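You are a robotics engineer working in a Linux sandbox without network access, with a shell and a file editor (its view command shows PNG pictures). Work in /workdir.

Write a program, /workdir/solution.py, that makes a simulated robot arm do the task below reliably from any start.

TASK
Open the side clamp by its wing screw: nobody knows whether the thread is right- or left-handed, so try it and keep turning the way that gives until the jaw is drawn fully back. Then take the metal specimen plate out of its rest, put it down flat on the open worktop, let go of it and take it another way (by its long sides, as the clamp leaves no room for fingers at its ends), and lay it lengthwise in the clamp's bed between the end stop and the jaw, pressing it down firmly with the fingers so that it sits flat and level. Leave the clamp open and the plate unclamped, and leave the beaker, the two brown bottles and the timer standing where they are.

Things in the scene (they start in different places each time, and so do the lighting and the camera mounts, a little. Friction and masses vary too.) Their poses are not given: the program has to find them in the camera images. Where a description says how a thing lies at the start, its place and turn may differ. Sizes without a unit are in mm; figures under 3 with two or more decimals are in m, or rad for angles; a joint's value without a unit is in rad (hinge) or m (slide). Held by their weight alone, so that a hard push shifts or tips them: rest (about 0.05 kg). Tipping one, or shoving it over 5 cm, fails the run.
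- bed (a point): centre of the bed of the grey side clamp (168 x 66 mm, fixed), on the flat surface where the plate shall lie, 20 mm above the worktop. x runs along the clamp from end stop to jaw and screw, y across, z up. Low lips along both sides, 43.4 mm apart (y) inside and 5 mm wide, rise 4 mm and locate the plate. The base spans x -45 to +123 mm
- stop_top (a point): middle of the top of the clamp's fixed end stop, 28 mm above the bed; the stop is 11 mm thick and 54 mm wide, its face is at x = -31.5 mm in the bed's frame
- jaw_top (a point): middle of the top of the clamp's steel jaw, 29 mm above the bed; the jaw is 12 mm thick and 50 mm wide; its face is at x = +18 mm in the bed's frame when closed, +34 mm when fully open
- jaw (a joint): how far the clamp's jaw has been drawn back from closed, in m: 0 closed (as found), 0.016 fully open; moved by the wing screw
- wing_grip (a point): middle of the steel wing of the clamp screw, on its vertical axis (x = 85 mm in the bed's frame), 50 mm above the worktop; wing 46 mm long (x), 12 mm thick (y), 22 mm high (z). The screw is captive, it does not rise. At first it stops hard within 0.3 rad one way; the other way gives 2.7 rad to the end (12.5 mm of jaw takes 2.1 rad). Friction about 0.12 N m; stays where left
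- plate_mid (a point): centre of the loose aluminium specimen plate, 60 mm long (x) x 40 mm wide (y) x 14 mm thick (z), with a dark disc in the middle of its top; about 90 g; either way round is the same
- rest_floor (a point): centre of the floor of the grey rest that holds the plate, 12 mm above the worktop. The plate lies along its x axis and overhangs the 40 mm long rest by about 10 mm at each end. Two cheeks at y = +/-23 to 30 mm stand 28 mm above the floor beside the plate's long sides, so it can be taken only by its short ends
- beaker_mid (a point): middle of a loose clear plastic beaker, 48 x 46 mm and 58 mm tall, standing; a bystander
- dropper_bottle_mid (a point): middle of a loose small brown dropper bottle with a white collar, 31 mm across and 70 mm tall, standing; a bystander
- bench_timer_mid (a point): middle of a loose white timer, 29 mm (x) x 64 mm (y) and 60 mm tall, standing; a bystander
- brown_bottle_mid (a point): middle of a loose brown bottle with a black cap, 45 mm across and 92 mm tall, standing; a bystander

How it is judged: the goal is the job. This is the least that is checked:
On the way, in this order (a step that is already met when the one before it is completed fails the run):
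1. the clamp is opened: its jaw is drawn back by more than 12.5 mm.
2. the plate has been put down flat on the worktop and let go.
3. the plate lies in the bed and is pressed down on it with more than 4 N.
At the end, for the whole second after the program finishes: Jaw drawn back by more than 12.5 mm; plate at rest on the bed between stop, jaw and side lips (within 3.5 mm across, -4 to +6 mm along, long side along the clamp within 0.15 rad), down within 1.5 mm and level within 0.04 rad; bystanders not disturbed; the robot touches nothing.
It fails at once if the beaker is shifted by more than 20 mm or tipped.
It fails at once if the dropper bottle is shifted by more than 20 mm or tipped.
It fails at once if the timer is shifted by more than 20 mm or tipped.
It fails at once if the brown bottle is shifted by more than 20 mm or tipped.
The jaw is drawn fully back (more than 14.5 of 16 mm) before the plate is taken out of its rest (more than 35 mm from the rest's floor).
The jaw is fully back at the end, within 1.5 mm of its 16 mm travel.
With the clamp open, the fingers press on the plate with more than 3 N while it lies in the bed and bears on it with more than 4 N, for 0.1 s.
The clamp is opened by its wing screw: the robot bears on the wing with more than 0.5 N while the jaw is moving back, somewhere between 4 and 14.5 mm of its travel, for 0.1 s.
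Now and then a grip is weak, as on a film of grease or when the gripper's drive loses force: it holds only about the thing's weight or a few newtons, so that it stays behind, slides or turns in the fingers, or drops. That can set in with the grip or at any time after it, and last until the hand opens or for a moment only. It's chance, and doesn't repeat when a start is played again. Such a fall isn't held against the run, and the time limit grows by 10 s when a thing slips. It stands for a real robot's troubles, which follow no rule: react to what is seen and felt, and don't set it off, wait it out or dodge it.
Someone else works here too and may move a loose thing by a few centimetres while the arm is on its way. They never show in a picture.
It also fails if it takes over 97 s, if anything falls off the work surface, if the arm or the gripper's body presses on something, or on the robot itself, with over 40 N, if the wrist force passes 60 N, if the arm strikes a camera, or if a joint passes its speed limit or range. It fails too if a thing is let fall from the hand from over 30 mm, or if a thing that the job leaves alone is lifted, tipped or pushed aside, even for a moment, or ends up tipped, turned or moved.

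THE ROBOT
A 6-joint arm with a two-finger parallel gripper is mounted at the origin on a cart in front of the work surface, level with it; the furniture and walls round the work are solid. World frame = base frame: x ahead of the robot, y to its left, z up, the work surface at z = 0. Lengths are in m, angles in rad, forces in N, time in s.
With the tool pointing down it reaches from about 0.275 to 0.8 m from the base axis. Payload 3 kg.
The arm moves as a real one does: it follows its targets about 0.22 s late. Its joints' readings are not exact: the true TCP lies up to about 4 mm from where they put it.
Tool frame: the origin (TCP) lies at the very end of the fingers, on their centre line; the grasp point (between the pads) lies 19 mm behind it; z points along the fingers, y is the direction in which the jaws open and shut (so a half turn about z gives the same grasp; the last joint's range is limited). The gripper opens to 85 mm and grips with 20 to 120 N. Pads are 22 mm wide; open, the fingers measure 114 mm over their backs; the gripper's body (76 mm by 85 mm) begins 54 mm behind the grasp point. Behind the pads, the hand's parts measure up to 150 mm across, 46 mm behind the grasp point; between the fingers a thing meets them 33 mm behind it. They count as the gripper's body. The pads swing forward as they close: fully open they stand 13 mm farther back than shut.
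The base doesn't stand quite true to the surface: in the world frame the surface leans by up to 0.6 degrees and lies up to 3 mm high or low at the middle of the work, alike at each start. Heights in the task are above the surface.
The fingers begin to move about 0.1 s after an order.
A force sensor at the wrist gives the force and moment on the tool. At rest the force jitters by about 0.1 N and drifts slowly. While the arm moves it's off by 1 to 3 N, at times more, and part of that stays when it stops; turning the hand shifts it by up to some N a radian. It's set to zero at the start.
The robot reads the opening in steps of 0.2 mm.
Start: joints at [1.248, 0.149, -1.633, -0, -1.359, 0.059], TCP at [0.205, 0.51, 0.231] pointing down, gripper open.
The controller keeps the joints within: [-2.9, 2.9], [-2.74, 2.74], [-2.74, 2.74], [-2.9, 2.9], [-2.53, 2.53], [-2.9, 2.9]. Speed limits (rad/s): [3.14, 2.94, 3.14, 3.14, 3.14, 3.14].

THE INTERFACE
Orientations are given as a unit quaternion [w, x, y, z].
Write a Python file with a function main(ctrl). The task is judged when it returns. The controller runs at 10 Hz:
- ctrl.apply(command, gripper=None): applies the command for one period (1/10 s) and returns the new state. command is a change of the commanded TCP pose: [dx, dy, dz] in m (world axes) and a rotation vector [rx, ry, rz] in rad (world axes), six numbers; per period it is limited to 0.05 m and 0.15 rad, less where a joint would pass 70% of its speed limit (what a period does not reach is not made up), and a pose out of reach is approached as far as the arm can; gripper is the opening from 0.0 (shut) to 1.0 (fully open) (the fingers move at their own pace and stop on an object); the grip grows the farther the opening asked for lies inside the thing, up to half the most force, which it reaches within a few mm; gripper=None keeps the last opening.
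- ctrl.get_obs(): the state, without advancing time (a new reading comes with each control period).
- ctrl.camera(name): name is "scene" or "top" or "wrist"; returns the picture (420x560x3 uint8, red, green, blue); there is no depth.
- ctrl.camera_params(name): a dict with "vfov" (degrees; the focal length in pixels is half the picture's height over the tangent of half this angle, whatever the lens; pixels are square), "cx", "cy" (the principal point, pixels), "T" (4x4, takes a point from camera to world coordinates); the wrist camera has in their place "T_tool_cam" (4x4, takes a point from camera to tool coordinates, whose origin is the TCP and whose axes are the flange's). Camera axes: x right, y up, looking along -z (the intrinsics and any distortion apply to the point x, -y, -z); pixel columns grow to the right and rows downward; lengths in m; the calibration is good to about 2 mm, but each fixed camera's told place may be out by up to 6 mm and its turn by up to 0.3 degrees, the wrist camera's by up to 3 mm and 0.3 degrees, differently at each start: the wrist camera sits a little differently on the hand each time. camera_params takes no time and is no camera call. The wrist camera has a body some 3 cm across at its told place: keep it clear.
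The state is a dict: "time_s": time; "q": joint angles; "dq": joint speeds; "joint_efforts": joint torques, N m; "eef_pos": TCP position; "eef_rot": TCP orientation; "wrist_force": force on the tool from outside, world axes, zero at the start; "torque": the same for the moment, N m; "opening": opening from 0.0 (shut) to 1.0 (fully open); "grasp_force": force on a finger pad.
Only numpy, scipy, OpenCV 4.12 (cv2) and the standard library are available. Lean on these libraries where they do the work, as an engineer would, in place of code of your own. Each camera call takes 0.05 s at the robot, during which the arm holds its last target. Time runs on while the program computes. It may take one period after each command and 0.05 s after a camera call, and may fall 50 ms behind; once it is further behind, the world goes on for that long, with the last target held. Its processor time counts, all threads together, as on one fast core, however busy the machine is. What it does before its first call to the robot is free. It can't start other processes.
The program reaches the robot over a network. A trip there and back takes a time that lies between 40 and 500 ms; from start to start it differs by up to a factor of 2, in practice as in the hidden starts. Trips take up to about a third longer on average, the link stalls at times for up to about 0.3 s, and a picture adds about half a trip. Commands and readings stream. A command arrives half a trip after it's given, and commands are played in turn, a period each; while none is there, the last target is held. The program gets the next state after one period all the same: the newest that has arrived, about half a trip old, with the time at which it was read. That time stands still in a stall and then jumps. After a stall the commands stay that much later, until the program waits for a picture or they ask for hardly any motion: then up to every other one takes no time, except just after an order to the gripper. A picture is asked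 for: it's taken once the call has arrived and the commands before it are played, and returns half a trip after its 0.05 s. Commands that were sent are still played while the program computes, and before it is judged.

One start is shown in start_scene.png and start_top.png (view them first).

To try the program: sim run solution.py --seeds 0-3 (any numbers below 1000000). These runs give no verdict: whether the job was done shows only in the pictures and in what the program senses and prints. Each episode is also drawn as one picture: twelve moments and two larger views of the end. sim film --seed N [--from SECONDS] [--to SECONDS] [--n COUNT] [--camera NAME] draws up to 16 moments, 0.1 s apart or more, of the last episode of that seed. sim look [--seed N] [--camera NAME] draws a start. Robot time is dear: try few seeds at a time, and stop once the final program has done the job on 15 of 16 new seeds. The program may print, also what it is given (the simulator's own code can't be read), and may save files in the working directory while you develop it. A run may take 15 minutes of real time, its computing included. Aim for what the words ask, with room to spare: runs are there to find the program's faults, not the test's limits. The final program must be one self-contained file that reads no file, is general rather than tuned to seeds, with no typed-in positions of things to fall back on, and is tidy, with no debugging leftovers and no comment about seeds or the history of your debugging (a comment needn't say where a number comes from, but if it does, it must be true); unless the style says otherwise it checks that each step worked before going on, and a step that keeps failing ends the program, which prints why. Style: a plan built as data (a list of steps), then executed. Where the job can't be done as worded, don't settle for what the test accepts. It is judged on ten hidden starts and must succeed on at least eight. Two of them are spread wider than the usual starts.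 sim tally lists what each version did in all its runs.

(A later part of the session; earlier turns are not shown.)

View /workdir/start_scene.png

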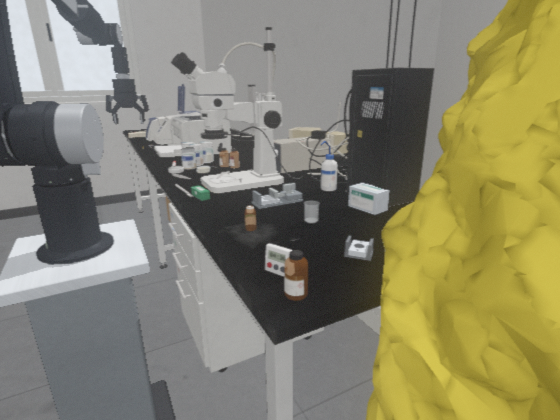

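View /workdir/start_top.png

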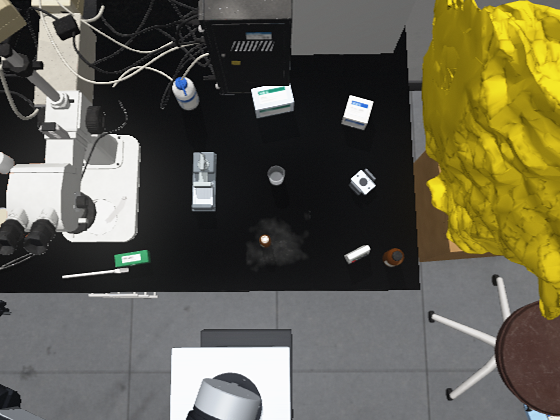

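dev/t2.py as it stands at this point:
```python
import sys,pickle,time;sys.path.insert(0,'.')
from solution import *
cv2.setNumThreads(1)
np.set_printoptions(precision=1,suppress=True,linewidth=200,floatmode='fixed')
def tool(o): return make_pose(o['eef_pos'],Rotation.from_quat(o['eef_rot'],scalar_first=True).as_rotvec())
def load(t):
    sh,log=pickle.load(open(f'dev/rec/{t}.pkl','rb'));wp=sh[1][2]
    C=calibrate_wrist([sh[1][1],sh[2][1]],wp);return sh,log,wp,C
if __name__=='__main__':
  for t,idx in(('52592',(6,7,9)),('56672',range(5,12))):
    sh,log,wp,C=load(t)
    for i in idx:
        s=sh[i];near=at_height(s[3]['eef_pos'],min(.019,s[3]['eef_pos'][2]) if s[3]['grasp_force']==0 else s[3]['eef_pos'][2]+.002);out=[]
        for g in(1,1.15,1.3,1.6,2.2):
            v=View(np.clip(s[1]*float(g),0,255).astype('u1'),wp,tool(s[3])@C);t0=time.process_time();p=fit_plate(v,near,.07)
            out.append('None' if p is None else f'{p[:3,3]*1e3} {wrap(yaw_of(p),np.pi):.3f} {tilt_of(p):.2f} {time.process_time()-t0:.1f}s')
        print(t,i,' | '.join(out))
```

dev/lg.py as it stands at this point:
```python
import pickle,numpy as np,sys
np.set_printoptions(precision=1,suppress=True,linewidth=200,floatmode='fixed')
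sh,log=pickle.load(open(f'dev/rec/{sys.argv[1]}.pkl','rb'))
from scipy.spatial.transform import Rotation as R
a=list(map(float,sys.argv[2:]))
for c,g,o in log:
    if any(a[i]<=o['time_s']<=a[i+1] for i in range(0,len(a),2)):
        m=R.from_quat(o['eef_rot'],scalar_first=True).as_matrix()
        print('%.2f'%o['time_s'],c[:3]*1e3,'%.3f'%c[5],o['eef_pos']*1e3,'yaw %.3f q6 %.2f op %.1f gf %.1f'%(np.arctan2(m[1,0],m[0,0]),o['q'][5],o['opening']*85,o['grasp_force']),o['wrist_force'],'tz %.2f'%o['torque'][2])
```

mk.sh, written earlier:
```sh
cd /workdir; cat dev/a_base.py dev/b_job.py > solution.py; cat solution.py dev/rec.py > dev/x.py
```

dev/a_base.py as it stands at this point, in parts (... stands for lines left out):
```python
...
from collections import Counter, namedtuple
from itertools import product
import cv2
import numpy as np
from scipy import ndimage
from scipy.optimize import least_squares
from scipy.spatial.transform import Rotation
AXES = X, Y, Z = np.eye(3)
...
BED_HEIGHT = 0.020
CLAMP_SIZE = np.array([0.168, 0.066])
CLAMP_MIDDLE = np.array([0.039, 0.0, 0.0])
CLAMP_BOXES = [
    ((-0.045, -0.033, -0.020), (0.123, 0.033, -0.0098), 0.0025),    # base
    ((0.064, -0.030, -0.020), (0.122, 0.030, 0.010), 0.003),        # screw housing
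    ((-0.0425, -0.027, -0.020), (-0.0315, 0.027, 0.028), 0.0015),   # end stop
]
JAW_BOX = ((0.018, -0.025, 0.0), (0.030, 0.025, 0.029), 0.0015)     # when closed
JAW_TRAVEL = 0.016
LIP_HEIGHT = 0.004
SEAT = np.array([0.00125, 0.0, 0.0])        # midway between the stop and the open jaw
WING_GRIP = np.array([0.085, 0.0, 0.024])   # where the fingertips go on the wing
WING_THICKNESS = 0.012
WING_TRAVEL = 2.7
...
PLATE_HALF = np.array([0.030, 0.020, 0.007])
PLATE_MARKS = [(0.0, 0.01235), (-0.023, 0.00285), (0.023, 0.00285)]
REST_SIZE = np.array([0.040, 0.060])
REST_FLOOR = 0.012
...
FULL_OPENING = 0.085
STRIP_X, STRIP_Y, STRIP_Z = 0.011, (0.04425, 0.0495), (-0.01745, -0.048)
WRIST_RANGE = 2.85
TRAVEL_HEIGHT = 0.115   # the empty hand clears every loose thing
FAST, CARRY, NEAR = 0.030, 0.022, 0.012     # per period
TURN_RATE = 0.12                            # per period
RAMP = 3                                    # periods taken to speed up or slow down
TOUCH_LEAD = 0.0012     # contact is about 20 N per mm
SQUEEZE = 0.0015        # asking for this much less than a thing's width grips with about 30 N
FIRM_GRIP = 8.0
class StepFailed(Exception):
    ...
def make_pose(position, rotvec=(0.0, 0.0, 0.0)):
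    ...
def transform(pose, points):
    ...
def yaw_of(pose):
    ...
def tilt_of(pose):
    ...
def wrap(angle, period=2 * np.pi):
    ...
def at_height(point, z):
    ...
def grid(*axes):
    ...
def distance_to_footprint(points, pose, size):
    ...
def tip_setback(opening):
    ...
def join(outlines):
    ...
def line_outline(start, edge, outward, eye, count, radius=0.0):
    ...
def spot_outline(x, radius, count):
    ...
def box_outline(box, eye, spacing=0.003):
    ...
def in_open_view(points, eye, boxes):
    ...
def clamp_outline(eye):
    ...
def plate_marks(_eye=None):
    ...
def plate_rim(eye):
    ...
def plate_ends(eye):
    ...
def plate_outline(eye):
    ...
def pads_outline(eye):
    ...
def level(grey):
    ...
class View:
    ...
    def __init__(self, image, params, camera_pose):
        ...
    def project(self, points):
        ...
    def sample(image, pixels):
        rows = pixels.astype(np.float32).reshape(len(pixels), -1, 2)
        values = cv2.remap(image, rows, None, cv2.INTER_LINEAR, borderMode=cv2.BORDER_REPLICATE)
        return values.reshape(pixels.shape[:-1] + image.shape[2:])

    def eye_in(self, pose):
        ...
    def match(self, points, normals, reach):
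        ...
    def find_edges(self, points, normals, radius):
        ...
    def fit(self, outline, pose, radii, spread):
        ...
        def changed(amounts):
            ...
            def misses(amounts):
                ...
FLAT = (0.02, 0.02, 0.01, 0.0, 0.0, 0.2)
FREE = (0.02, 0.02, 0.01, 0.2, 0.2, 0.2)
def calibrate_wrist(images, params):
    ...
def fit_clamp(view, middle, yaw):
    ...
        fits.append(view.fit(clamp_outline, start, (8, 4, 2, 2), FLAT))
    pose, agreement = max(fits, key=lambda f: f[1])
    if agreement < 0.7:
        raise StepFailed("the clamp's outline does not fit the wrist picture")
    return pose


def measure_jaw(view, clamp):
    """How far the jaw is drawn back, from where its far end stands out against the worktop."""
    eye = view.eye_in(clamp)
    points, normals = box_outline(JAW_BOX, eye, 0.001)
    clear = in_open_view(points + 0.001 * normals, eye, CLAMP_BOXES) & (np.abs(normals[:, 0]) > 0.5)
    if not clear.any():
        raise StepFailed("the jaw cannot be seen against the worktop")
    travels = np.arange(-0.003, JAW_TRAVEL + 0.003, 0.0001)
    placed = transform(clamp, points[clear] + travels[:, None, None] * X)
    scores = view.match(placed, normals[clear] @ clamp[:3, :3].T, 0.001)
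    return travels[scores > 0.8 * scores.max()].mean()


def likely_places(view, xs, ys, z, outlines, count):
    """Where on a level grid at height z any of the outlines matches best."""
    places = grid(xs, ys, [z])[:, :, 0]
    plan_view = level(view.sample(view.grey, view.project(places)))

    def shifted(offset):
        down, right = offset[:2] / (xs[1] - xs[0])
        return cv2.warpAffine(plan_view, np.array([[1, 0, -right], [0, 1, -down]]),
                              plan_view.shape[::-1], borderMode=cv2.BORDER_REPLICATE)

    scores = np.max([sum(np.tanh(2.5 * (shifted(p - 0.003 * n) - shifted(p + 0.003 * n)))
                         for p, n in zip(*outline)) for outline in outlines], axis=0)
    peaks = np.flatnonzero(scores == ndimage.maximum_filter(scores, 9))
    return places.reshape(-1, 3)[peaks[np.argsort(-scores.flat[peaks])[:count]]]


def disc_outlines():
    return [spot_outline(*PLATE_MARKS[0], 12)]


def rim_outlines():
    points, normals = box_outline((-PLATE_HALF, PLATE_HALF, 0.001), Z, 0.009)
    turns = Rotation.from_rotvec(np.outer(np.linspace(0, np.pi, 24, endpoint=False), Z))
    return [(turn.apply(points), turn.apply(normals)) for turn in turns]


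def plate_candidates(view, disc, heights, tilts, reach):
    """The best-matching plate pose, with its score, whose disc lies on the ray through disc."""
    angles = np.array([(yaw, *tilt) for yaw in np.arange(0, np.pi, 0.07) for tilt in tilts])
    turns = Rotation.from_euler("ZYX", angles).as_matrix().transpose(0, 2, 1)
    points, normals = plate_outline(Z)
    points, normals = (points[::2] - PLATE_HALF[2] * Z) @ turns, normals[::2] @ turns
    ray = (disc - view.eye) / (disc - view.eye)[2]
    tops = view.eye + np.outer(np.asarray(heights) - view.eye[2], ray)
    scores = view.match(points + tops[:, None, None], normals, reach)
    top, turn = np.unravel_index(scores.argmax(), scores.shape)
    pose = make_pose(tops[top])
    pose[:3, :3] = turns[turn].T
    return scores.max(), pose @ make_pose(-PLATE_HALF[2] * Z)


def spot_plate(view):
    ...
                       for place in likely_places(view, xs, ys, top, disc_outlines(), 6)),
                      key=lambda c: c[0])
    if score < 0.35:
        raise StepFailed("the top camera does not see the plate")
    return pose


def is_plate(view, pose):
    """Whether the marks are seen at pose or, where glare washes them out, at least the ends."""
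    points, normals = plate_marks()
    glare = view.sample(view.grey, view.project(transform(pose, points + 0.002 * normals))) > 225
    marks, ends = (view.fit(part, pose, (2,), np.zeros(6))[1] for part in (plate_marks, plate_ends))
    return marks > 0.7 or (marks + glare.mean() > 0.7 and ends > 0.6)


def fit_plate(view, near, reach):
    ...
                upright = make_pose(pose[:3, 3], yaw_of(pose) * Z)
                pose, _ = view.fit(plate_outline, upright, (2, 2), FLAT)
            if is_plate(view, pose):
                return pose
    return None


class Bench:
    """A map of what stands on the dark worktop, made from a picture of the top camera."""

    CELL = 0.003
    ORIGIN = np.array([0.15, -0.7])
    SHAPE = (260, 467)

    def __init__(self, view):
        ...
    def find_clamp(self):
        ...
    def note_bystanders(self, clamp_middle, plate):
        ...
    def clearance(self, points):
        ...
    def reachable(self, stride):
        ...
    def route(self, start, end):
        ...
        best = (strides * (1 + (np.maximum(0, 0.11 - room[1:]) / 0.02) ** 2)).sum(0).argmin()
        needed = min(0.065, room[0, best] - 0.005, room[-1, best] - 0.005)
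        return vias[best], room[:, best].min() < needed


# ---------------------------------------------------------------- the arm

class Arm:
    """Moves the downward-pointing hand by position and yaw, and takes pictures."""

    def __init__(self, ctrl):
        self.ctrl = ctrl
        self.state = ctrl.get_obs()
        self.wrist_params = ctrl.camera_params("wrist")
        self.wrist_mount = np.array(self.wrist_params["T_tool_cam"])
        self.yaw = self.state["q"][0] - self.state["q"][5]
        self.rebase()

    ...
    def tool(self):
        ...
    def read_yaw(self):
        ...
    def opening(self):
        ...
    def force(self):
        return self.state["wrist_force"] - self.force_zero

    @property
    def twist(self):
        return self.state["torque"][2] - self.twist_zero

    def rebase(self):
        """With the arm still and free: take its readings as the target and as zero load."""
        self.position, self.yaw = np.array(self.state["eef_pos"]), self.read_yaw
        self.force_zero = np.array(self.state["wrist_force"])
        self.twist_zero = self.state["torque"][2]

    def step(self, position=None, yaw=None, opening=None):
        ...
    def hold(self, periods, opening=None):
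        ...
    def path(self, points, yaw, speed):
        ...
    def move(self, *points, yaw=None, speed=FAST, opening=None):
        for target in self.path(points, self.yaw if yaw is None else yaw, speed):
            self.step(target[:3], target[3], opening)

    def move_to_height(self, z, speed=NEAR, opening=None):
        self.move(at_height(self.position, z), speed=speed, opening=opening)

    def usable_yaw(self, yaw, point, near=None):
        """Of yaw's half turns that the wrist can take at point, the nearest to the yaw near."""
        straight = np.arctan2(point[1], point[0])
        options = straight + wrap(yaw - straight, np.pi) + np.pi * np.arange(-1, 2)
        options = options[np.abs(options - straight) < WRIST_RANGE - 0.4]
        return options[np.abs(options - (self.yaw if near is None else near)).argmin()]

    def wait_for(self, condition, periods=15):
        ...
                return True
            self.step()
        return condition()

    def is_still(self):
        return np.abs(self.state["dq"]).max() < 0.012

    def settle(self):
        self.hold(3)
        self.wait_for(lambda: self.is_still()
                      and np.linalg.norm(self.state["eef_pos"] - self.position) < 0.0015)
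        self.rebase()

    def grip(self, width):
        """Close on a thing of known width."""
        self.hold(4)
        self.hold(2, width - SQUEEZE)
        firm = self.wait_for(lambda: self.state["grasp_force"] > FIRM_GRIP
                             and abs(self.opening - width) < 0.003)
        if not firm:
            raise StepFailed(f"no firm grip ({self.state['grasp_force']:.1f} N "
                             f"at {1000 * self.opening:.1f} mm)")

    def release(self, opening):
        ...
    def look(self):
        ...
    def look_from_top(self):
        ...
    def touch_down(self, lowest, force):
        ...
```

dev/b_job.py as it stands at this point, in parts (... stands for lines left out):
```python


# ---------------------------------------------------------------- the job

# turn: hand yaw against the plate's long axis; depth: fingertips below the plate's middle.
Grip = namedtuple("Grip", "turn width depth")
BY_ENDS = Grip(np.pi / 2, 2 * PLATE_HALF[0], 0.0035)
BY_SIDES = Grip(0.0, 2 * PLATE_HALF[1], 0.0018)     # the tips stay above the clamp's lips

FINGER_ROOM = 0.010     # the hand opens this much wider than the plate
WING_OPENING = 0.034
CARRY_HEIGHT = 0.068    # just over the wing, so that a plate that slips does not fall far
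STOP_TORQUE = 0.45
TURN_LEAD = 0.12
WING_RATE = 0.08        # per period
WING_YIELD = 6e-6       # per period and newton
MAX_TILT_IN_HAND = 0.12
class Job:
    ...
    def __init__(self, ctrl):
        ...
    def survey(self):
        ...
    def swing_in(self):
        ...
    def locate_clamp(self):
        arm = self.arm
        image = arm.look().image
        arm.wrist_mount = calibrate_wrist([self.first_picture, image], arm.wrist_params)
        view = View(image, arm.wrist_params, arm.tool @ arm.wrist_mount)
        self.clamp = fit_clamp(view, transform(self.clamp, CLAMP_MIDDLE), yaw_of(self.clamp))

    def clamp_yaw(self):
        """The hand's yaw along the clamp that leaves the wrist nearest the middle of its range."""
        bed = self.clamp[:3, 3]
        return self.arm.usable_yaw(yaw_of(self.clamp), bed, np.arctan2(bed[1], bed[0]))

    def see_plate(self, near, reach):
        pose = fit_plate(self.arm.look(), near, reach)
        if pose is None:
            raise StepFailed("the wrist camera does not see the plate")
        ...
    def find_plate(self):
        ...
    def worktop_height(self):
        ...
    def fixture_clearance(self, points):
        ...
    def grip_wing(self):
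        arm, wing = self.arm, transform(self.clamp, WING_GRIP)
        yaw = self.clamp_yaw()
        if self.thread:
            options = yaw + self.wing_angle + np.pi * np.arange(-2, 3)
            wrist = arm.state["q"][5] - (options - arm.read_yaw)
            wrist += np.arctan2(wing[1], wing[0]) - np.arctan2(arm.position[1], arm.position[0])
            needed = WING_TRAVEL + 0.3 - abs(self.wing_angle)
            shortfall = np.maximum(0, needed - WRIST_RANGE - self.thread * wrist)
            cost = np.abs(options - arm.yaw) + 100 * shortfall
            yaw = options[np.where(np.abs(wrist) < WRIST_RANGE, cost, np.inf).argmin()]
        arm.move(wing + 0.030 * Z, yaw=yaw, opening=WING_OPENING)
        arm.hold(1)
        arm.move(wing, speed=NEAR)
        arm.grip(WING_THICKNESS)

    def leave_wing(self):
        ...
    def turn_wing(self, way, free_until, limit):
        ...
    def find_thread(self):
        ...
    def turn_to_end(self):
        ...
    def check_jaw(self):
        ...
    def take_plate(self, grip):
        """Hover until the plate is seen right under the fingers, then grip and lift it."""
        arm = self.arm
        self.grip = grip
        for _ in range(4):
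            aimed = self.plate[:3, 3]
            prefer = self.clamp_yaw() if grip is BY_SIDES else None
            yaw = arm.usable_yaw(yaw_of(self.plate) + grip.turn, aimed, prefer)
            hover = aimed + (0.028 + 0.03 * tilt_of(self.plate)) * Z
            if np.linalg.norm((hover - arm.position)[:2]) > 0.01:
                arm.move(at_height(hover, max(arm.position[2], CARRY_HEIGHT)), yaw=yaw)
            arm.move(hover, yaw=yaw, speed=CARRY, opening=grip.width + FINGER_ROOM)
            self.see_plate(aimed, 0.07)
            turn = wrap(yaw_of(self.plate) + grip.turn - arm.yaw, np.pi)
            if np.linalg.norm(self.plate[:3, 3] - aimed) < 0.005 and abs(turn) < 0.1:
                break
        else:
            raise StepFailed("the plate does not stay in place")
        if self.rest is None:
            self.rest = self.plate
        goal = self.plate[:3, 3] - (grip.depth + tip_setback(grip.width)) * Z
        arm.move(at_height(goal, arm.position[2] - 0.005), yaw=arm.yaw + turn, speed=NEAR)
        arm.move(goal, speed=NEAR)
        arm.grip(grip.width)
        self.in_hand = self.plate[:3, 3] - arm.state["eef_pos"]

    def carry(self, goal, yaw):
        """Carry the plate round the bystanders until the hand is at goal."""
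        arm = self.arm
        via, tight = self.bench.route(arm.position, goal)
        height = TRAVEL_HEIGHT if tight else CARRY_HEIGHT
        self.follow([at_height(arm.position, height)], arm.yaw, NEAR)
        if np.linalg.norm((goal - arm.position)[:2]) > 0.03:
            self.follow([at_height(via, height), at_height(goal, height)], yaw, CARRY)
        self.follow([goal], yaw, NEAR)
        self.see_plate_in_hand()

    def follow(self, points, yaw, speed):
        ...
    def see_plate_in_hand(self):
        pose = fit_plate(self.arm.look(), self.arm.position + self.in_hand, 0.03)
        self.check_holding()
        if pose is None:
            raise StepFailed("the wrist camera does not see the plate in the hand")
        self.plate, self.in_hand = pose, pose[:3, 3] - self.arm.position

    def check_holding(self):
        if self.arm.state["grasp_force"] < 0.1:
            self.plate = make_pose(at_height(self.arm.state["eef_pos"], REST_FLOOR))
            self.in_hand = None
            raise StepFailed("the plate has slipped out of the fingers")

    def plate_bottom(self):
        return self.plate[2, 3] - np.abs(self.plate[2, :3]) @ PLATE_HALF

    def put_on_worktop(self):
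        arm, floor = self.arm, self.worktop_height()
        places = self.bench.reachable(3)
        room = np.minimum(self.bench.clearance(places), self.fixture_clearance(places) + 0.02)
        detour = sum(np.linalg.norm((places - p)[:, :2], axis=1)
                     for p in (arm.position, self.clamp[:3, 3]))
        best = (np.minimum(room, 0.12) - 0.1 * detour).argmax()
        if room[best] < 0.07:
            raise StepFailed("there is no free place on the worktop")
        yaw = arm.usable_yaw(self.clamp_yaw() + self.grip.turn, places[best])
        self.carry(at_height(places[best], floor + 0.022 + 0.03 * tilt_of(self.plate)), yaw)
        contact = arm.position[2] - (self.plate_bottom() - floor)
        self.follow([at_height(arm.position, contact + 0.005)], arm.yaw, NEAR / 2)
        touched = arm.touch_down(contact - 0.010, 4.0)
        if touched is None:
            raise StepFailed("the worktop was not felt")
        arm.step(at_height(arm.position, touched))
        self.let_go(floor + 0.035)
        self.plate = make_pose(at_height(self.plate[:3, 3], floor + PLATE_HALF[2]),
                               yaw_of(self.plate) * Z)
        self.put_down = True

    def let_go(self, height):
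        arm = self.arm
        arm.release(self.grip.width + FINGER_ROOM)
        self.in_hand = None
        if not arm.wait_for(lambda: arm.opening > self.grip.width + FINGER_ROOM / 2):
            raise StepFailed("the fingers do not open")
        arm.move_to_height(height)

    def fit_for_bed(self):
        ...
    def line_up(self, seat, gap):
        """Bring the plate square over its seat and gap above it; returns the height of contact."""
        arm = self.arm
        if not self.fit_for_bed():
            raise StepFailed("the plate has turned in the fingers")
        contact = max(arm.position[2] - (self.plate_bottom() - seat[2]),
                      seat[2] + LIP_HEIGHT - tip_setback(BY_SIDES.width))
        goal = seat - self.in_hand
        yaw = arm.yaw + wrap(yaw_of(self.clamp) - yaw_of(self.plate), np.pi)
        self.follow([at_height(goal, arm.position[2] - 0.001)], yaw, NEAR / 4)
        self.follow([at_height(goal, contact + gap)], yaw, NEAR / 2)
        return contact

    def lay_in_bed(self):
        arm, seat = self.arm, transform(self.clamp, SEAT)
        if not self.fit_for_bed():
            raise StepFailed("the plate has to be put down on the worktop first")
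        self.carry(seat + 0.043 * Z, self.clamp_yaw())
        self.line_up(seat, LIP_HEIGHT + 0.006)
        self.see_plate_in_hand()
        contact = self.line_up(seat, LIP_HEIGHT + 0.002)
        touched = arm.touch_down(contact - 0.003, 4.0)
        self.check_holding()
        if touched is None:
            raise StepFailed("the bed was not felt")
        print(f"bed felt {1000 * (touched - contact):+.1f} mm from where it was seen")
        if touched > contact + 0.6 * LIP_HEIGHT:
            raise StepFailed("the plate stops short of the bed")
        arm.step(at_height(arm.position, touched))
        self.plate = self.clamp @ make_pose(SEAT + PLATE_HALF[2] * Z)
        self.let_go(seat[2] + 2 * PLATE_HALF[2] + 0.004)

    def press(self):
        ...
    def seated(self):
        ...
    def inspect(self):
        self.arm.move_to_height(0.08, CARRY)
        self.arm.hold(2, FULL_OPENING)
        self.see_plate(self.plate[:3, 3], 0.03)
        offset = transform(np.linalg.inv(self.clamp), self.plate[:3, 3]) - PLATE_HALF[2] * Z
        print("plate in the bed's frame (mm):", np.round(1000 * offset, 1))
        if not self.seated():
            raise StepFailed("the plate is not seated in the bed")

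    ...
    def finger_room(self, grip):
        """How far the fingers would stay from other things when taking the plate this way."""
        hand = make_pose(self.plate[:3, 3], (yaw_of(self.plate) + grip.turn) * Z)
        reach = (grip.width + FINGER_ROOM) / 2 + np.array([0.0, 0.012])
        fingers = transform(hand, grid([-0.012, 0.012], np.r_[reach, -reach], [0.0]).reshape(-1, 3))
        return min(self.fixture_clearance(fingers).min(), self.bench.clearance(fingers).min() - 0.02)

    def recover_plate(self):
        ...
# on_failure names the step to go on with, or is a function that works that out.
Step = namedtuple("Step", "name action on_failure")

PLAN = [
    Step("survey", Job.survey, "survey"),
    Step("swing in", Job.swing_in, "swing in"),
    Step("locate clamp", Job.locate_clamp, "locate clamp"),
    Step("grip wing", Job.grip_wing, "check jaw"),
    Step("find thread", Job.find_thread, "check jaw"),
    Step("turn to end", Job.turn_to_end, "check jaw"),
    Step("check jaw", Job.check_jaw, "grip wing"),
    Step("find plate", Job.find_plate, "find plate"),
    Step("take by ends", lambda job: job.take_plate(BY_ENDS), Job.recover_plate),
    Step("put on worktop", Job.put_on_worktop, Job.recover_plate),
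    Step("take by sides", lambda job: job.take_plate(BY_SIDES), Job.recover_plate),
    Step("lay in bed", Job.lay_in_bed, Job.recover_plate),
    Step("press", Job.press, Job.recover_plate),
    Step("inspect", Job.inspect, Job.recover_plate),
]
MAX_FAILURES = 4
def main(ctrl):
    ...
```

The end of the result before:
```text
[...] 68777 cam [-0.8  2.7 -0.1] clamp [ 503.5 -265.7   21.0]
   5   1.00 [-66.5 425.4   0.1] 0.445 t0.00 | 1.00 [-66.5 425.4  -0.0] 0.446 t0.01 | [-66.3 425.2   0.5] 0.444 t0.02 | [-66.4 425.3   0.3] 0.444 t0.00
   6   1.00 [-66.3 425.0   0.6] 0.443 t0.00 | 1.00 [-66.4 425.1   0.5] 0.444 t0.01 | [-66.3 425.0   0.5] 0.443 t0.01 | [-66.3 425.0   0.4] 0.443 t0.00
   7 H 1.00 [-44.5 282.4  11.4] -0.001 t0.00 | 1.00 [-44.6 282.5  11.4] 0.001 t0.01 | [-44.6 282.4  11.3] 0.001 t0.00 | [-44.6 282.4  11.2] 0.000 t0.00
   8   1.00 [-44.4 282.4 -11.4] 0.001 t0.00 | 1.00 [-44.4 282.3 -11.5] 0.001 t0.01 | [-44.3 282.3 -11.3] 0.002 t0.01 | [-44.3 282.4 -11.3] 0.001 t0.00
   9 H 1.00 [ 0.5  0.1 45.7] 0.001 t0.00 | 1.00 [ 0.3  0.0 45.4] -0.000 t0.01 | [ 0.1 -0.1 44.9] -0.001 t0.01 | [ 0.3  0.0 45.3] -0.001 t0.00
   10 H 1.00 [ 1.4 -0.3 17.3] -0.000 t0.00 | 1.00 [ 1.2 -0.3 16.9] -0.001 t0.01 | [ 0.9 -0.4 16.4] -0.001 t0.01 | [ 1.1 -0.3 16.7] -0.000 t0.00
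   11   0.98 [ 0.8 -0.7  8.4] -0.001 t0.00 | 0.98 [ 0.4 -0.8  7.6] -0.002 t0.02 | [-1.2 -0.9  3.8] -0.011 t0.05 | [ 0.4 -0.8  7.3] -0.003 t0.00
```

```bash
cd /workdir; python3 - <<'E'
s=open('dev/a_base.py').read()
def rep(a,b):
    global s
    assert s.count(a)==1,(s.count(a),a); s=s.replace(a,b)
def between(a,b,new):
    global s
    i=s.index(a);j=s.index(b,i);s=s[:i]+new+s[j:]
between('def is_plate','class Bench','''def refine_plate(view, start):
    """Fit the plate by its marks or, where glare washes them out, by its rim; None if neither."""

    def fitted(outline):
        pose, _ = view.fit(outline, start, (5, 3), FLAT)
        pose, agreement = view.fit(outline, pose, (3, 2), FREE)
        if tilt_of(pose) > 0.08:
            return pose, agreement
        return view.fit(outline, make_pose(pose[:3, 3], yaw_of(pose) * Z), (2, 2), FLAT)

    pose, agreement = fitted(plate_marks)
    if agreement > 0.8:
        return pose
    pose, _ = fitted(plate_outline)
    points, normals = plate_marks()
    glare = view.sample(view.grey, view.project(transform(pose, points + 0.002 * normals))) > 215
    marks, ends = (view.fit(part, pose, (2,), np.zeros(6))[1] for part in (plate_marks, plate_ends))
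    return pose if marks + glare.mean() > 0.6 and ends > 0.55 else None


def fit_plate(view, near, reach):
    """The plate's pose in a wrist picture, within reach of the point near; None if not seen."""
    span = np.arange(-reach, reach, 0.002)
    top = near[2] + PLATE_HALF[2]
    slopes = np.arange(-0.9, 0.91, 0.15)
    lying_level = top + np.arange(-0.01, 0.011, 0.005), [(0, 0)]
    lying_anyhow = (top + np.arange(-0.02, 0.041, 0.01),
                    [(s, 0) for s in slopes] + [(0, s) for s in slopes])
    for outlines, lie in ((disc_outlines, lying_level), (rim_outlines, lying_level),
                          (slanted_disc_outlines, lying_anyhow)):
        for place in likely_places(view, near[0] + span, near[1] + span, top, outlines(), 3):
            score, start = plate_candidates(view, place, *lie, 0.002)
            pose = refine_plate(view, start) if score > 0.25 else None
            if pose is not None:
                return pose
    return None


''')
between('def rim_outlines','def plate_candidates','''def turned_outlines(points, normals, count):
    turns = Rotation.from_rotvec(np.outer(np.linspace(0, np.pi, count, endpoint=False), Z))
    return [(turn.apply(points), turn.apply(normals)) for turn in turns]


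def slanted_disc_outlines():
    points, normals = disc_outlines()[0]
    return [outline for squash in (0.5, 0.75, 1.1)
            for outline in turned_outlines(points * [squash, 1, 1], normals, 8)]


def rim_outlines():
    return turned_outlines(*box_outline((-PLATE_HALF, PLATE_HALF, 0.001), Z, 0.009), 24)


''')
between('def measure_jaw','def likely_places','''def measure_jaw(view, clamp):
    """How far the jaw is drawn back, from where its far end stands out against the worktop."""
    clamp, _ = view.fit(clamp_outline, clamp, (4, 2), FLAT)
    eye = view.eye_in(clamp)
    travels = np.arange(-0.003, JAW_TRAVEL + 0.003, 0.0002)
    scores = []
    for travel in travels:
        shift = travel * X
        points, normals = box_outline(JAW_BOX, eye - shift, 0.001)
        points += shift
        clear = in_open_view(points + 0.001 * normals, eye, CLAMP_BOXES)
        if not clear.any():
            raise StepFailed("the jaw does not stand out against the worktop")
        scores.append(view.match(transform(clamp, points[clear]),
                                 normals[clear] @ clamp[:3, :3].T, 0.0007))
    return travels[scores > np.max(scores) - 0.05].mean()


''')
rep('''        self.yaw = self.state["q"][0] - self.state["q"][5]
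        self.rebase()
''','''        self.position = np.array(self.state["eef_pos"])     # the target, as is yaw
        self.yaw = yaw_of(self.tool)
        self.tare()
''')
between('    def rebase','        self.force_zero','''    def tare(self):
''')
s=s.replace('self.rebase()','self.tare()')
rep('''    def usable_yaw''','''    def come_down_to(self, point, yaw=None, opening=None):
        self.move(lead_in(point), yaw=yaw, opening=opening)
        self.move(point, speed=NEAR)

    def usable_yaw''')
rep('''class Arm:''','''def lead_in(point):
    """Where to start the last stretch down to a hover over point.

    A joint that has to reverse sticks for a moment and pulls the hand some millimetres off its
    line.  Arriving from above and a little farther out leaves every joint already turning the
    way that a straight descent needs.
    """
    outward = at_height(point, 0.0) / np.hypot(point[0], point[1])
    return point + 0.003 * outward + 0.018 * Z


class Arm:''')
between('    def settle','    def grip','''    def settle(self):
        """Give the joints time to creep onto the target."""
        self.hold(4)
        self.wait_for(lambda: self.is_still()
                      and np.linalg.norm(self.state["eef_pos"] - self.position) < 0.0005)
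        self.tare()

''')
rep('''        self.hold(4)
        self.hold(2, width - SQUEEZE)''','''        self.settle()
        self.hold(2, width - SQUEEZE)''')
open('dev/a_base.py','w').write(s)

s=open('dev/b_job.py').read()
rep('''Grip = namedtuple("Grip", "turn width depth")
BY_ENDS = Grip(np.pi / 2, 2 * PLATE_HALF[0], 0.0035)
BY_SIDES = Grip(0.0, 2 * PLATE_HALF[1], 0.0018)     # the tips stay above the clamp's lips

FINGER_ROOM = 0.010     # the hand opens this much wider than the plate
''','''Grip = namedtuple("Grip", "turn width opening depth")
BY_ENDS = Grip(np.pi / 2, 2 * PLATE_HALF[0], 0.071, 0.0035)
BY_SIDES = Grip(0.0, 2 * PLATE_HALF[1], 0.054, 0.0018)      # the tips stay above the clamp's lips

''')
rep("(grip.width + FINGER_ROOM) / 2","grip.opening / 2")
rep("arm.opening > self.grip.width + FINGER_ROOM / 2","arm.opening > self.grip.opening - 0.003")
s=s.replace("grip.width + FINGER_ROOM","grip.opening")
rep('''        self.clamp = fit_clamp(view, transform(self.clamp, CLAMP_MIDDLE), yaw_of(self.clamp))
''','''        self.clamp = fit_clamp(view, transform(self.clamp, CLAMP_MIDDLE), yaw_of(self.clamp))

    def refine_clamp(self):
        """From close by, an error in the camera's aim counts for less."""
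        arm, yaw = self.arm, self.clamp_yaw()
        ahead = 0.014 if np.cos(yaw - yaw_of(self.clamp)) > 0 else 0.066
        arm.move(transform(self.clamp, np.array([ahead, 0.0, 0.055])), yaw=yaw, opening=0.06)
        self.clamp, agreement = arm.look().fit(clamp_outline, self.clamp, (4, 2, 2), FLAT)
        if agreement < 0.6:
            raise StepFailed("the clamp's outline does not fit the close picture")
''')
rep('''        arm.move(wing + 0.030 * Z, yaw=yaw, opening=WING_OPENING)
        arm.hold(1)
        arm.move(wing, speed=NEAR)
''','''        arm.come_down_to(wing + 0.022 * Z, yaw, WING_OPENING)
        arm.move(wing, speed=NEAR)
''')
rep('''            if np.linalg.norm((hover - arm.position)[:2]) > 0.01:
                arm.move(at_height(hover, max(arm.position[2], CARRY_HEIGHT)), yaw=yaw)
            arm.move(hover, yaw=yaw, speed=CARRY, opening=grip.opening)
''','''            if arm.position[2] < hover[2] + 0.01:
                arm.move_to_height(lead_in(hover)[2])
            arm.move(at_height(lead_in(hover), arm.position[2]), yaw=yaw, opening=grip.opening)
            arm.come_down_to(hover)
''')
rep('''        arm.move(at_height(goal, arm.position[2] - 0.005), yaw=arm.yaw + turn, speed=NEAR)
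        arm.move(goal, speed=NEAR)
''','''        arm.move(at_height(goal, arm.position[2] - 0.012), yaw=arm.yaw + turn, speed=NEAR / 2)
        arm.move(goal, speed=NEAR / 2)
''')
rep('''        self.in_hand = self.plate[:3, 3] - arm.state["eef_pos"]
''','''        self.in_hand = (grip.depth + tip_setback(grip.width)) * Z
''')
rep("< 0.005 and abs(turn) < 0.1","< 0.003 and abs(turn) < 0.1")
rep('''        self.follow([at_height(arm.position, height)], arm.yaw, NEAR)
        if np.linalg.norm((goal - arm.position)[:2]) > 0.03:
            self.follow([at_height(via, height), at_height(goal, height)], yaw, CARRY)
        self.follow([goal], yaw, NEAR)
''','''        last = lead_in(goal)
        last[2] = max(last[2], height)
        self.follow([arm.position + 0.004 * Z], arm.yaw, NEAR / 8)
        self.follow([at_height(arm.position, height)], arm.yaw, NEAR)
        far = np.linalg.norm((goal - arm.position)[:2]) > 0.03
        self.follow([at_height(via, height), last] if far else [last], yaw, CARRY)
        self.follow([lead_in(goal), goal], yaw, NEAR)
''')
rep("pose[:3, 3] - self.arm.position","pose[:3, 3] - self.arm.state[\"eef_pos\"]")
rep("contact = arm.position[2] - (self.plate_bottom() - floor)","contact = self.contact_height(floor)")
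rep("max(arm.position[2] - (self.plate_bottom() - seat[2]),\n                      seat[2] + LIP_HEIGHT - tip_setback(BY_SIDES.width))","max(self.contact_height(seat[2]),\n                      seat[2] + LIP_HEIGHT - tip_setback(BY_SIDES.width))")
between('    def plate_bottom','    def put_on','''    def contact_height(self, floor):
        """The TCP's height at which the carried plate's lowest corner meets the floor."""
        return floor + np.abs(self.plate[2, :3]) @ PLATE_HALF - self.in_hand[2]

''')
rep('''        self.follow([at_height(goal, arm.position[2] - 0.001)], yaw, NEAR / 4)
        self.follow([at_height(goal, contact + gap)], yaw, NEAR / 2)
''','''        goal = at_height(goal, contact + gap)
        halfway = min(0.008, (arm.position[2] - goal[2]) / 2)
        self.follow([at_height(goal, arm.position[2] - halfway), goal], yaw, NEAR / 3)
''')
rep('''        self.carry(seat + 0.043 * Z, self.clamp_yaw())
        self.line_up(seat, LIP_HEIGHT + 0.006)
        self.see_plate_in_hand()
        contact = self.line_up(seat, LIP_HEIGHT + 0.002)
''','''        self.carry(seat + 0.043 * Z, self.clamp_yaw())
        self.line_up(seat, LIP_HEIGHT + 0.007)
        self.see_plate_in_hand()
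        contact = self.line_up(seat, LIP_HEIGHT + 0.002)
        arm.settle()
''')
rep('''        self.arm.hold(2, FULL_OPENING)
''','''        self.arm.hold(2, 0.06)
''')
rep('''    Step("grip wing"''','''    Step("refine clamp", Job.refine_clamp, "locate clamp"),
    Step("grip wing"''')
rep('''        image = arm.look().image
''','''        arm.move_to_height(TRAVEL_HEIGHT, opening=FULL_OPENING)
        image = arm.look().image
''')
open('dev/b_job.py','w').write(s)
E
sh dev/mk.sh; cat > dev/t5.py <<'E'
import sys;sys.path.insert(0,'dev')
from t2 import *
for t in sys.argv[1:]:
    sh,log,wp,C=load(t);top=View(sh[0][1],sh[0][2],sh[0][2]['T']);m,y=Bench(top).find_clamp()
    V=lambda i:View(sh[i][1],wp,tool(sh[i][3])@C)
    i0=max(i for i,s in enumerate(sh) if s[3]['time_s']<5.0)
    c=fit_clamp(V(i0),m,y);ci=np.linalg.inv(c);t0=time.process_time()
    print(t,'jaw %.1f'%(1e3*measure_jaw(V(i0+1),c)),'%.2fs'%(time.process_time()-t0),'peak F',[(round(o['time_s'],1),o['wrist_force'].round()) for o in [max((l[2] for l in log),key=lambda o:np.linalg.norm(o['wrist_force']))]],'wing',max(np.linalg.norm(l[2]['wrist_force']) for l in log if l[2]['time_s']<14).round())
    for i in range(i0+2,len(sh)):
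        s=sh[i];near=s[3]['eef_pos']+.003*Z if s[3]['grasp_force']>0 else at_height(s[3]['eef_pos'],.02)
        t0=time.process_time();q=fit_plate(V(i),near,.05)
        if q is None or tilt_of(q)>.01:print('   ',i,None if q is None else (transform(ci,q[:3,3])*1e3,round(tilt_of(q),2)),'%.1fs'%(time.process_time()-t0))
E
OMP_NUM_THREADS=1 python3 dev/t5.py 52592 56672 66792 52881 94870 68777;  OMP_NUM_THREADS=1 python3 dev/t2.py
```

```text
52592 jaw 16.0 0.30s peak F [(10.7, array([-18.0,  16.0,  23.0]))] wing 33.0
56672 jaw 16.2 0.28s peak F [(35.1, array([-3.0,  4.0, 27.0]))] wing 18.0
66792 jaw 16.4 0.28s peak F [(10.1, array([-16.0,  25.0,  32.0]))] wing 43.0
52592 6 [ 565.5 -318.4   21.4] -0.627 0.00 0.2s | [ 565.6 -318.2   22.1] -0.627 0.00 0.2s | [ 565.7 -318.0   22.6] -0.627 0.00 0.3s | [ 565.6 -318.2   22.0] -0.627 0.00 0.4s | [ 565.7 -318.0   22.8] -0.629 0.00 0.8s
Traceback (most recent call last):
  File "/workdir/dev/t5.py", line 11, in <module>
    t0=time.process_time();q=fit_plate(V(i),near,.05)
                             ~~~~~~~~~^^^^^^^^^^^^^^^
  File "/workdir/solution.py", line 428, in fit_plate
    score, start = plate_candidates(view, place, *lie, 0.002)
                   ~~~~~~~~~~~~~~~~^^^^^^^^^^^^^^^^^^^^^^^^^^
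  File "/workdir/solution.py", line 378, in plate_candidates
    scores = view.match(points + tops[:, None, None], normals, reach)
  File "/workdir/solution.py", line 228, in match
    inside, outside = (self.sample(self.grey, self.project(points + side * reach * normals))
    ^^^^^^^^^^^^^^^
  File "/workdir/solution.py", line 228, in <genexpr>
    inside, outside = (self.sample(self.grey, self.project(points + side * reach * normals))
                       ~~~~~~~~~~~^^^^^^^^^^^^^^^^^^^^^^^^^^^^^^^^^^^^^^^^^^^^^^^^^^^^^^^^^^
  File "/workdir/solution.py", line 220, in sample
    values = cv2.remap(image, rows, None, cv2.INTER_LINEAR, borderMode=cv2.BORDER_REPLICATE)
cv2.error: OpenCV(4.12.0) /io/opencv/modules/imgproc/src/imgwarp.cpp:1713: error: (-215:Assertion failed) dst.cols < SHRT_MAX && dst.rows < SHRT_MAX && src.cols < SHRT_MAX && src.rows < SHRT_MAX in function 'remap'

Traceback (most recent call last):
  File "/workdir/dev/t2.py", line 15, in <module>
    v=View(np.clip(s[1]*float(g),0,255).astype('u1'),wp,tool(s[3])@C);t0=time.process_time();p=fit_plate(v,near,.07)
                                                                                               ~~~~~~~~~^^^^^^^^^^^^
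  File "/workdir/solution.py", line 428, in fit_plate
    score, start = plate_candidates(view, place, *lie, 0.002)
                   ~~~~~~~~~~~~~~~~^^^^^^^^^^^^^^^^^^^^^^^^^^
  File "/workdir/solution.py", line 378, in plate_candidates
    scores = view.match(points + tops[:, None, None], normals, reach)
  File "/workdir/solution.py", line 228, in match
    inside, outside = (self.sample(self.grey, self.project(points + side * reach * normals))
    ^^^^^^^^^^^^^^^
  File "/workdir/solution.py", line 228, in <genexpr>
    inside, outside = (self.sample(self.grey, self.project(points + side * reach * normals))
                       ~~~~~~~~~~~^^^^^^^^^^^^^^^^^^^^^^^^^^^^^^^^^^^^^^^^^^^^^^^^^^^^^^^^^^
  File "/workdir/solution.py", line 220, in sample
    values = cv2.remap(image, rows, None, cv2.INTER_LINEAR, borderMode=cv2.BORDER_REPLICATE)
cv2.error: OpenCV(4.12.0) /io/opencv/modules/imgproc/src/imgwarp.cpp:1713: error: (-215:Assertion failed) dst.cols < SHRT_MAX && dst.rows < SHRT_MAX && src.cols < SHRT_MAX && src.rows < SHRT_MAX in function 'remap'
```

```bash
cd /workdir; sed -i 's/reshape(len(pixels), -1, 2)/reshape(-1, pixels.shape[-2], 2)/' dev/a_base.py; sh dev/mk.sh; OMP_NUM_THREADS=1 python3 dev/t5.py 66792 52881 94870 68777;  OMP_NUM_THREADS=1 python3 dev/t2.py; python3 dev/lg.py 66792 5.4 11.4
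```

```text
66792 jaw 16.4 0.27s peak F [(10.1, array([-16.0,  25.0,  32.0]))] wing 43.0
    15 (array([ 8.5,  1.7, 22.7]), np.float64(0.53)) 2.0s
    16 (array([-1.1, -2.3, 41.0]), np.float64(0.49)) 2.1s
    17 (array([ 2.3,  0.6, 45.1]), np.float64(0.49)) 1.7s
    18 (array([ 3.0,  1.3, 45.7]), np.float64(0.49)) 1.9s
52881 jaw 16.3 0.30s peak F [(9.9, array([-12.0,   3.0,  27.0]))] wing 29.0
    15 (array([ 7.0, -1.6, 23.8]), np.float64(0.47)) 2.0s
    16 (array([ 61.9, 135.7,  17.0]), np.float64(0.43)) 1.3s
    29 (array([ 7.2, -2.8, 23.7]), np.float64(0.46)) 2.3s
    30 (array([ 62.0, 136.8,  16.9]), np.float64(0.43)) 1.3s
94870 jaw 16.2 0.31s peak F [(43.6, array([-3.0, -1.0, 20.0]))] wing 17.0
    18 (array([ 6.9,  2.2, 21.7]), np.float64(0.52)) 1.4s
    19 (array([-0.0, -2.1, 42.2]), np.float64(0.49)) 2.1s
    20 (array([ 0.0, -2.1, 41.9]), np.float64(0.49)) 2.3s
    21 (array([ 2.9, -1.1, 45.6]), np.float64(0.49)) 2.1s
    22 (array([ 3.4,  1.3, 46.4]), np.float64(0.49)) 2.1s
68777 jaw 16.2 0.29s peak F [(42.0, array([-3.0,  1.0, 19.0]))] wing 13.0
52592 6 [ 565.5 -318.4   21.4] -0.627 0.00 0.1s | [ 565.6 -318.2   22.1] -0.627 0.00 0.2s | [ 565.7 -318.0   22.6] -0.627 0.00 0.3s | [ 565.6 -318.2   22.0] -0.627 0.00 0.4s | [ 565.7 -318.0   22.8] -0.629 0.00 0.7s
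52592 7 [ 565.5 -318.0   20.8] -0.626 0.00 0.1s | None | None | None | [ 565.7 -317.7   21.7] -0.629 0.00 0.6s
52592 9 [ 565.6 -318.7   22.4] -0.628 0.00 0.1s | [ 565.6 -318.7   22.5] -0.628 0.00 0.1s | [ 565.6 -318.7   22.7] -0.629 0.00 0.1s | [ 565.4 -319.0   21.8] -0.633 0.00 0.1s | None
56672 5 [552.0  34.9  21.2] -0.337 0.00 0.1s | [552.0  34.9  21.2] -0.337 0.00 0.1s | [552.0  35.0  21.1] -0.337 0.00 0.1s | [552.0  34.9  21.6] -0.340 0.00 0.1s | None
56672 6 [551.5  34.2  21.2] -0.338 0.00 0.1s | [551.5  34.2  21.2] -0.338 0.00 0.1s | [551.5  34.2  21.2] -0.338 0.00 0.1s | [551.5  34.2  21.1] -0.337 0.00 0.1s | None
56672 7 [519.0 -97.3  32.4] 0.079 0.00 0.1s | [519.0 -97.3  32.4] 0.079 0.00 0.1s | [519.0 -97.3  32.3] 0.079 0.00 0.1s | [518.9 -97.2  32.2] 0.079 0.00 0.1s | [519.1 -97.6  33.1] 0.079 0.00 1.3s
56672 8 [519.1 -97.4   9.1] 0.083 0.00 0.1s | [519.1 -97.4   9.1] 0.083 0.00 0.1s | [519.1 -97.4   9.1] 0.083 0.00 0.1s | [519.0 -97.4   9.0] 0.082 0.00 0.1s | [519.4 -97.2  10.2] 0.082 0.00 1.2s
56672 9 [519.1 -97.4   9.2] 0.080 0.00 0.1s | [519.1 -97.4   9.2] 0.080 0.00 0.1s | [519.0 -97.4   9.1] 0.080 0.00 0.1s | [519.1 -97.4   9.3] 0.079 0.00 0.1s | [519.0 -97.3   8.9] 0.079 0.00 1.2s
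56672 10 [ 453.1 -307.6   66.5] 0.080 0.00 0.1s | [ 453.1 -307.6   66.5] 0.080 0.00 0.1s | [ 453.1 -307.6   66.5] 0.080 0.00 0.1s | [ 453.1 -307.6   66.5] 0.080 0.00 0.1s | [ 453.0 -307.6   66.5] 0.080 0.00 0.1s
56672 11 [ 453.0 -308.4   29.0] 0.082 0.00 0.1s | [ 453.0 -308.4   29.0] 0.082 0.00 0.1s | [ 453.0 -308.4   29.0] 0.082 0.00 0.1s | [ 453.0 -308.5   29.0] 0.082 0.00 0.1s | [ 452.9 -308.5   28.8] 0.082 0.00 0.1s
5.43 [0.0 0.0 0.0] 0.000 [664.9 -67.6  56.9] yaw -0.371 q6 0.32 op 33.9 gf 0.0 [-0.3  0.7 -0.5] tz -0.01
5.55 [0.0 0.0 0.0] 0.000 [665.4 -67.7  50.9] yaw -0.371 q6 0.32 op 33.9 gf 0.0 [ 0.4  0.7 -0.2] tz -0.01
5.65 [0.0 0.0 0.0] 0.000 [664.1 -67.7  47.3] yaw -0.371 q6 0.32 op 33.9 gf 0.0 [ 0.4  0.9 -0.2] tz -0.01
5.74 [0.0 0.0 0.0] 0.000 [663.4 -67.6  45.9] yaw -0.371 q6 0.32 op 31.6 gf 0.0 [0.6 0.4 0.2] tz -0.00
5.84 [0.0 0.0 0.0] 0.000 [663.2 -67.6  45.3] yaw -0.371 q6 0.32 op 17.1 gf 0.0 [0.2 0.7 0.0] tz -0.00
5.94 [0.0 0.0 0.0] 0.000 [663.2 -67.5  45.3] yaw -0.371 q6 0.32 op 11.3 gf 34.0 [-0.7  3.2  8.4] tz -0.04
6.05 [0.0 0.0 0.0] 0.027 [663.2 -67.6  45.3] yaw -0.371 q6 0.32 op 11.3 gf 34.0 [-0.6  4.0  7.7] tz -0.05
6.13 [0.0 0.0 0.0] 0.053 [663.2 -67.6  45.3] yaw -0.369 q6 0.32 op 11.3 gf 34.0 [-0.6  4.1  7.5] tz -0.13
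6.25 [0.0 0.0 0.0] 0.041 [663.2 -67.5  45.3] yaw -0.351 q6 0.30 op 11.3 gf 33.9 [-0.5  4.5  7.8] tz -0.18
6.34 [0.0 0.0 0.0] 0.019 [663.2 -67.5  45.3] yaw -0.321 q6 0.27 op 11.3 gf 33.9 [-0.5  5.0  7.3] tz -0.17
6.44 [0.0 0.0 0.0] 0.029 [663.2 -67.5  45.3] yaw -0.286 q6 0.23 op 11.3 gf 34.0 [0.1 5.7 6.9] tz -0.16
6.55 [0.0 0.0 0.0] 0.035 [663.2 -67.5  45.3] yaw -0.253 q6 0.20 op 11.3 gf 34.0 [0.9 6.6 7.5] tz -0.13
6.65 [0.0 0.0 0.0] 0.033 [663.3 -67.5  45.3] yaw -0.224 q6 0.17 op 11.3 gf 34.0 [0.6 6.9 7.4] tz -0.14
6.74 [0.0 0.0 0.0] 0.029 [663.3 -67.4  45.3] yaw -0.196 q6 0.14 op 11.3 gf 34.0 [0.6 8.2 7.3] tz -0.16
6.85 [0.0 0.0 0.0] 0.028 [663.2 -67.4  45.3] yaw -0.162 q6 0.11 op 11.3 gf 34.0 [0.9 8.8 7.2] tz -0.13
6.95 [0.0 0.0 0.0] 0.034 [663.2 -67.4  45.3] yaw -0.131 q6 0.08 op 11.3 gf 34.0 [1.4 9.7 7.9] tz -0.14
7.05 [0.0 0.0 0.0] 0.031 [663.3 -67.4  45.3] yaw -0.101 q6 0.05 op 11.3 gf 34.1 [ 1.1 10.1  7.6] tz -0.15
7.15 [0.0 0.0 0.0] 0.030 [663.3 -67.4  45.3] yaw -0.070 q6 0.02 op 11.3 gf 34.1 [ 1.4 10.2  7.3] tz -0.13
7.24 [0.0 0.0 0.0] 0.030 [663.2 -67.3  45.3] yaw -0.041 q6 -0.01 op 11.3 gf 34.1 [ 1.1 11.4  7.5] tz -0.14
7.34 [0.0 0.0 0.0] 0.000 [663.3 -67.3  45.3] yaw -0.010 q6 -0.04 op 11.3 gf 34.1 [ 1.6 12.4  7.8] tz -0.14
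7.44 [0.0 0.0 0.0] 0.000 [663.3 -67.3  45.3] yaw 0.017 q6 -0.07 op 11.3 gf 34.1 [ 0.8 12.8  7.4] tz -0.14
7.54 [0.0 0.0 0.0] 0.000 [663.3 -67.3  45.3] yaw 0.033 q6 -0.09 op 11.3 gf 34.1 [ 1.2 13.1  7.7] tz -0.13
7.64 [0.0 0.0 0.0] 0.027 [663.3 -67.3  45.3] yaw 0.041 q6 -0.09 op 11.3 gf 34.1 [ 1.0 13.7  7.7] tz -0.13
7.74 [0.0 0.1 0.0] 0.053 [663.3 -67.3  45.3] yaw 0.047 q6 -0.10 op 11.3 gf 34.1 [ 1.2 13.3  7.6] tz -0.13
7.84 [0.0 0.1 0.0] 0.080 [663.3 -67.3  45.3] yaw 0.063 q6 -0.12 op 11.3 gf 34.1 [ 1.3 13.8  7.8] tz -0.13
7.94 [0.0 0.1 0.0] 0.080 [663.3 -67.3  45.3] yaw 0.098 q6 -0.15 op 11.3 gf 34.1 [ 1.0 15.6  7.9] tz -0.15
8.03 [0.0 0.1 0.0] 0.080 [663.3 -67.2  45.3] yaw 0.148 q6 -0.20 op 11.3 gf 34.2 [ 1.1 16.3  8.7] tz -0.13
8.14 [0.0 0.1 0.0] 0.080 [663.3 -67.2  45.3] yaw 0.222 q6 -0.27 op 11.3 gf 34.3 [ 0.3 16.9  9.0] tz -0.14
8.24 [0.0 0.1 0.0] 0.080 [663.2 -67.1  45.3] yaw 0.297 q6 -0.35 op 11.3 gf 34.3 [ 0.0 19.2  9.4] tz -0.13
8.35 [0.0 0.1 0.0] 0.080 [663.2 -67.1  45.3] yaw 0.381 q6 -0.43 op 11.3 gf 34.5 [-1.2 21.8  9.9] tz -0.14
8.44 [0.0 0.1 0.0] 0.080 [663.2 -67.0  45.3] yaw 0.453 q6 -0.51 op 11.3 gf 34.7 [-2.8 19.1 10.9] tz -0.14
8.55 [0.0 0.1 0.0] 0.080 [663.2 -66.9  45.3] yaw 0.540 q6 -0.59 op 11.3 gf 34.8 [-4.1 20.8 11.4] tz -0.13
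8.64 [-0.0  0.1  0.0] 0.080 [663.2 -66.9  45.2] yaw 0.613 q6 -0.67 op 11.3 gf 34.8 [-4.1 21.9 12.1] tz -0.12
8.75 [-0.0  0.1  0.0] 0.080 [663.1 -66.8  45.2] yaw 0.699 q6 -0.75 op 11.3 gf 35.1 [-6.0 21.7 13.3] tz -0.14
8.84 [-0.0  0.1  0.1] 0.080 [663.1 -66.7  45.2] yaw 0.772 q6 -0.83 op 11.3 gf 35.3 [-7.7 22.2 14.8] tz -0.11
8.94 [-0.0  0.1  0.1] 0.080 [663.1 -66.7  45.2] yaw 0.852 q6 -0.91 op 11.3 gf 35.3 [-8.3 23.4 15.5] tz -0.11
9.04 [-0.0  0.1  0.1] 0.080 [663.0 -66.6  45.2] yaw 0.932 q6 -0.99 op 11.3 gf 35.5 [-11.6  24.2  17.7] tz -0.12
9.15 [-0.0  0.1  0.1] 0.080 [663.0 -66.6  45.2] yaw 1.018 q6 -1.07 op 11.3 gf 35.7 [-12.9  25.5  19.3] tz -0.12
9.25 [-0.1  0.1  0.1] 0.080 [662.9 -66.5  45.2] yaw 1.098 q6 -1.15 op 11.3 gf 35.8 [-12.0  22.1  18.2] tz -0.11
9.34 [-0.0  0.1  0.1] 0.080 [662.9 -66.5  45.2] yaw 1.171 q6 -1.22 op 11.3 gf 35.9 [-14.0  23.6  20.2] tz -0.12
9.45 [-0.1  0.1  0.1] 0.080 [662.7 -66.5  45.2] yaw 1.257 q6 -1.31 op 11.3 gf 36.5 [-11.9  24.5  23.5] tz -0.11
9.55 [-0.0  0.1  0.1] 0.080 [662.7 -66.5  45.2] yaw 1.337 q6 -1.39 op 11.3 gf 36.6 [-13.9  25.1  25.4] tz -0.09
9.63 [-0.1  0.1  0.1] 0.080 [662.6 -66.5  45.2] yaw 1.404 q6 -1.46 op 11.3 gf 36.5 [-12.5  25.5  24.3] tz -0.10
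9.74 [-0.1  0.1  0.1] 0.080 [662.6 -66.5  45.2] yaw 1.490 q6 -1.54 op 11.3 gf 36.6 [-15.5  25.1  25.9] tz -0.11
9.84 [-0.1  0.1  0.1] 0.080 [662.5 -66.5  45.2] yaw 1.570 q6 -1.62 op 11.3 gf 36.6 [-14.7  25.3  25.2] tz -0.10
9.95 [-0.1  0.1  0.1] 0.080 [662.4 -66.5  45.2] yaw 1.657 q6 -1.71 op 11.3 gf 36.6 [-14.4  24.5  24.5] tz -0.09
10.03 [-0.1  0.1  0.1] 0.080 [662.3 -66.4  45.1] yaw 1.723 q6 -1.78 op 11.3 gf 37.4 [-14.0  24.9  29.7] tz -0.10
10.14 [-0.1  0.1  0.2] 0.080 [662.2 -66.5  45.1] yaw 1.810 q6 -1.86 op 11.3 gf 37.4 [-15.7  25.4  31.5] tz -0.10
10.24 [-0.1  0.1  0.2] 0.080 [662.1 -66.5  45.1] yaw 1.890 q6 -1.94 op 11.3 gf 37.4 [-14.5  25.3  30.3] tz -0.10
10.35 [-0.1  0.1  0.2] 0.080 [662.0 -66.5  45.1] yaw 1.976 q6 -2.03 op 11.3 gf 37.4 [-14.3  23.7  29.4] tz -0.10
10.44 [-0.1  0.1  0.2] 0.040 [662.0 -66.5  45.1] yaw 2.049 q6 -2.10 op 11.3 gf 37.5 [-16.1  23.1  30.8] tz -0.11
10.55 [-0.1  0.1  0.2] 0.000 [661.9 -66.6  45.1] yaw 2.131 q6 -2.18 op 11.3 gf 37.9 [-14.2  21.6  34.5] tz -0.12
10.64 [-0.1  0.1  0.2] 0.002 [661.8 -66.6  45.1] yaw 2.183 q6 -2.24 op 11.3 gf 38.0 [-15.2  20.5  35.0] tz -0.10
10.74 [-0.1  0.1  0.2] 0.029 [661.8 -66.6  45.1] yaw 2.216 q6 -2.27 op 11.3 gf 38.1 [-16.1  19.8  35.0] tz -0.11
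10.84 [-0.1  0.1  0.2] 0.056 [661.8 -66.6  45.1] yaw 2.234 q6 -2.29 op 11.3 gf 38.1 [-15.0  19.9  34.8] tz -0.11
10.94 [-0.1  0.1  0.2] 0.019 [661.8 -66.6  45.1] yaw 2.257 q6 -2.31 op 11.3 gf 38.0 [-13.7  19.9  34.5] tz -0.11
11.04 [-0.1  0.1  0.2] 0.023 [661.7 -66.6  45.1] yaw 2.290 q6 -2.34 op 11.3 gf 37.1 [-8.2 18.8 28.4] tz -0.10
11.14 [-0.0  0.1  0.1] 0.033 [661.6 -66.6  45.2] yaw 2.320 q6 -2.37 op 11.3 gf 36.6 [-4.8 17.5 24.4] tz -0.10
11.24 [-0.0  0.1  0.1] 0.030 [661.6 -66.6  45.1] yaw 2.346 q6 -2.40 op 11.3 gf 37.0 [-4.7 16.9 22.7] tz -0.50
11.34 [0.0 0.0 0.0] 0.000 [661.5 -66.7  45.2] yaw 2.373 q6 -2.43 op 11.3 gf 43.4 [-3.7 16.3 21.2] tz -0.93
```

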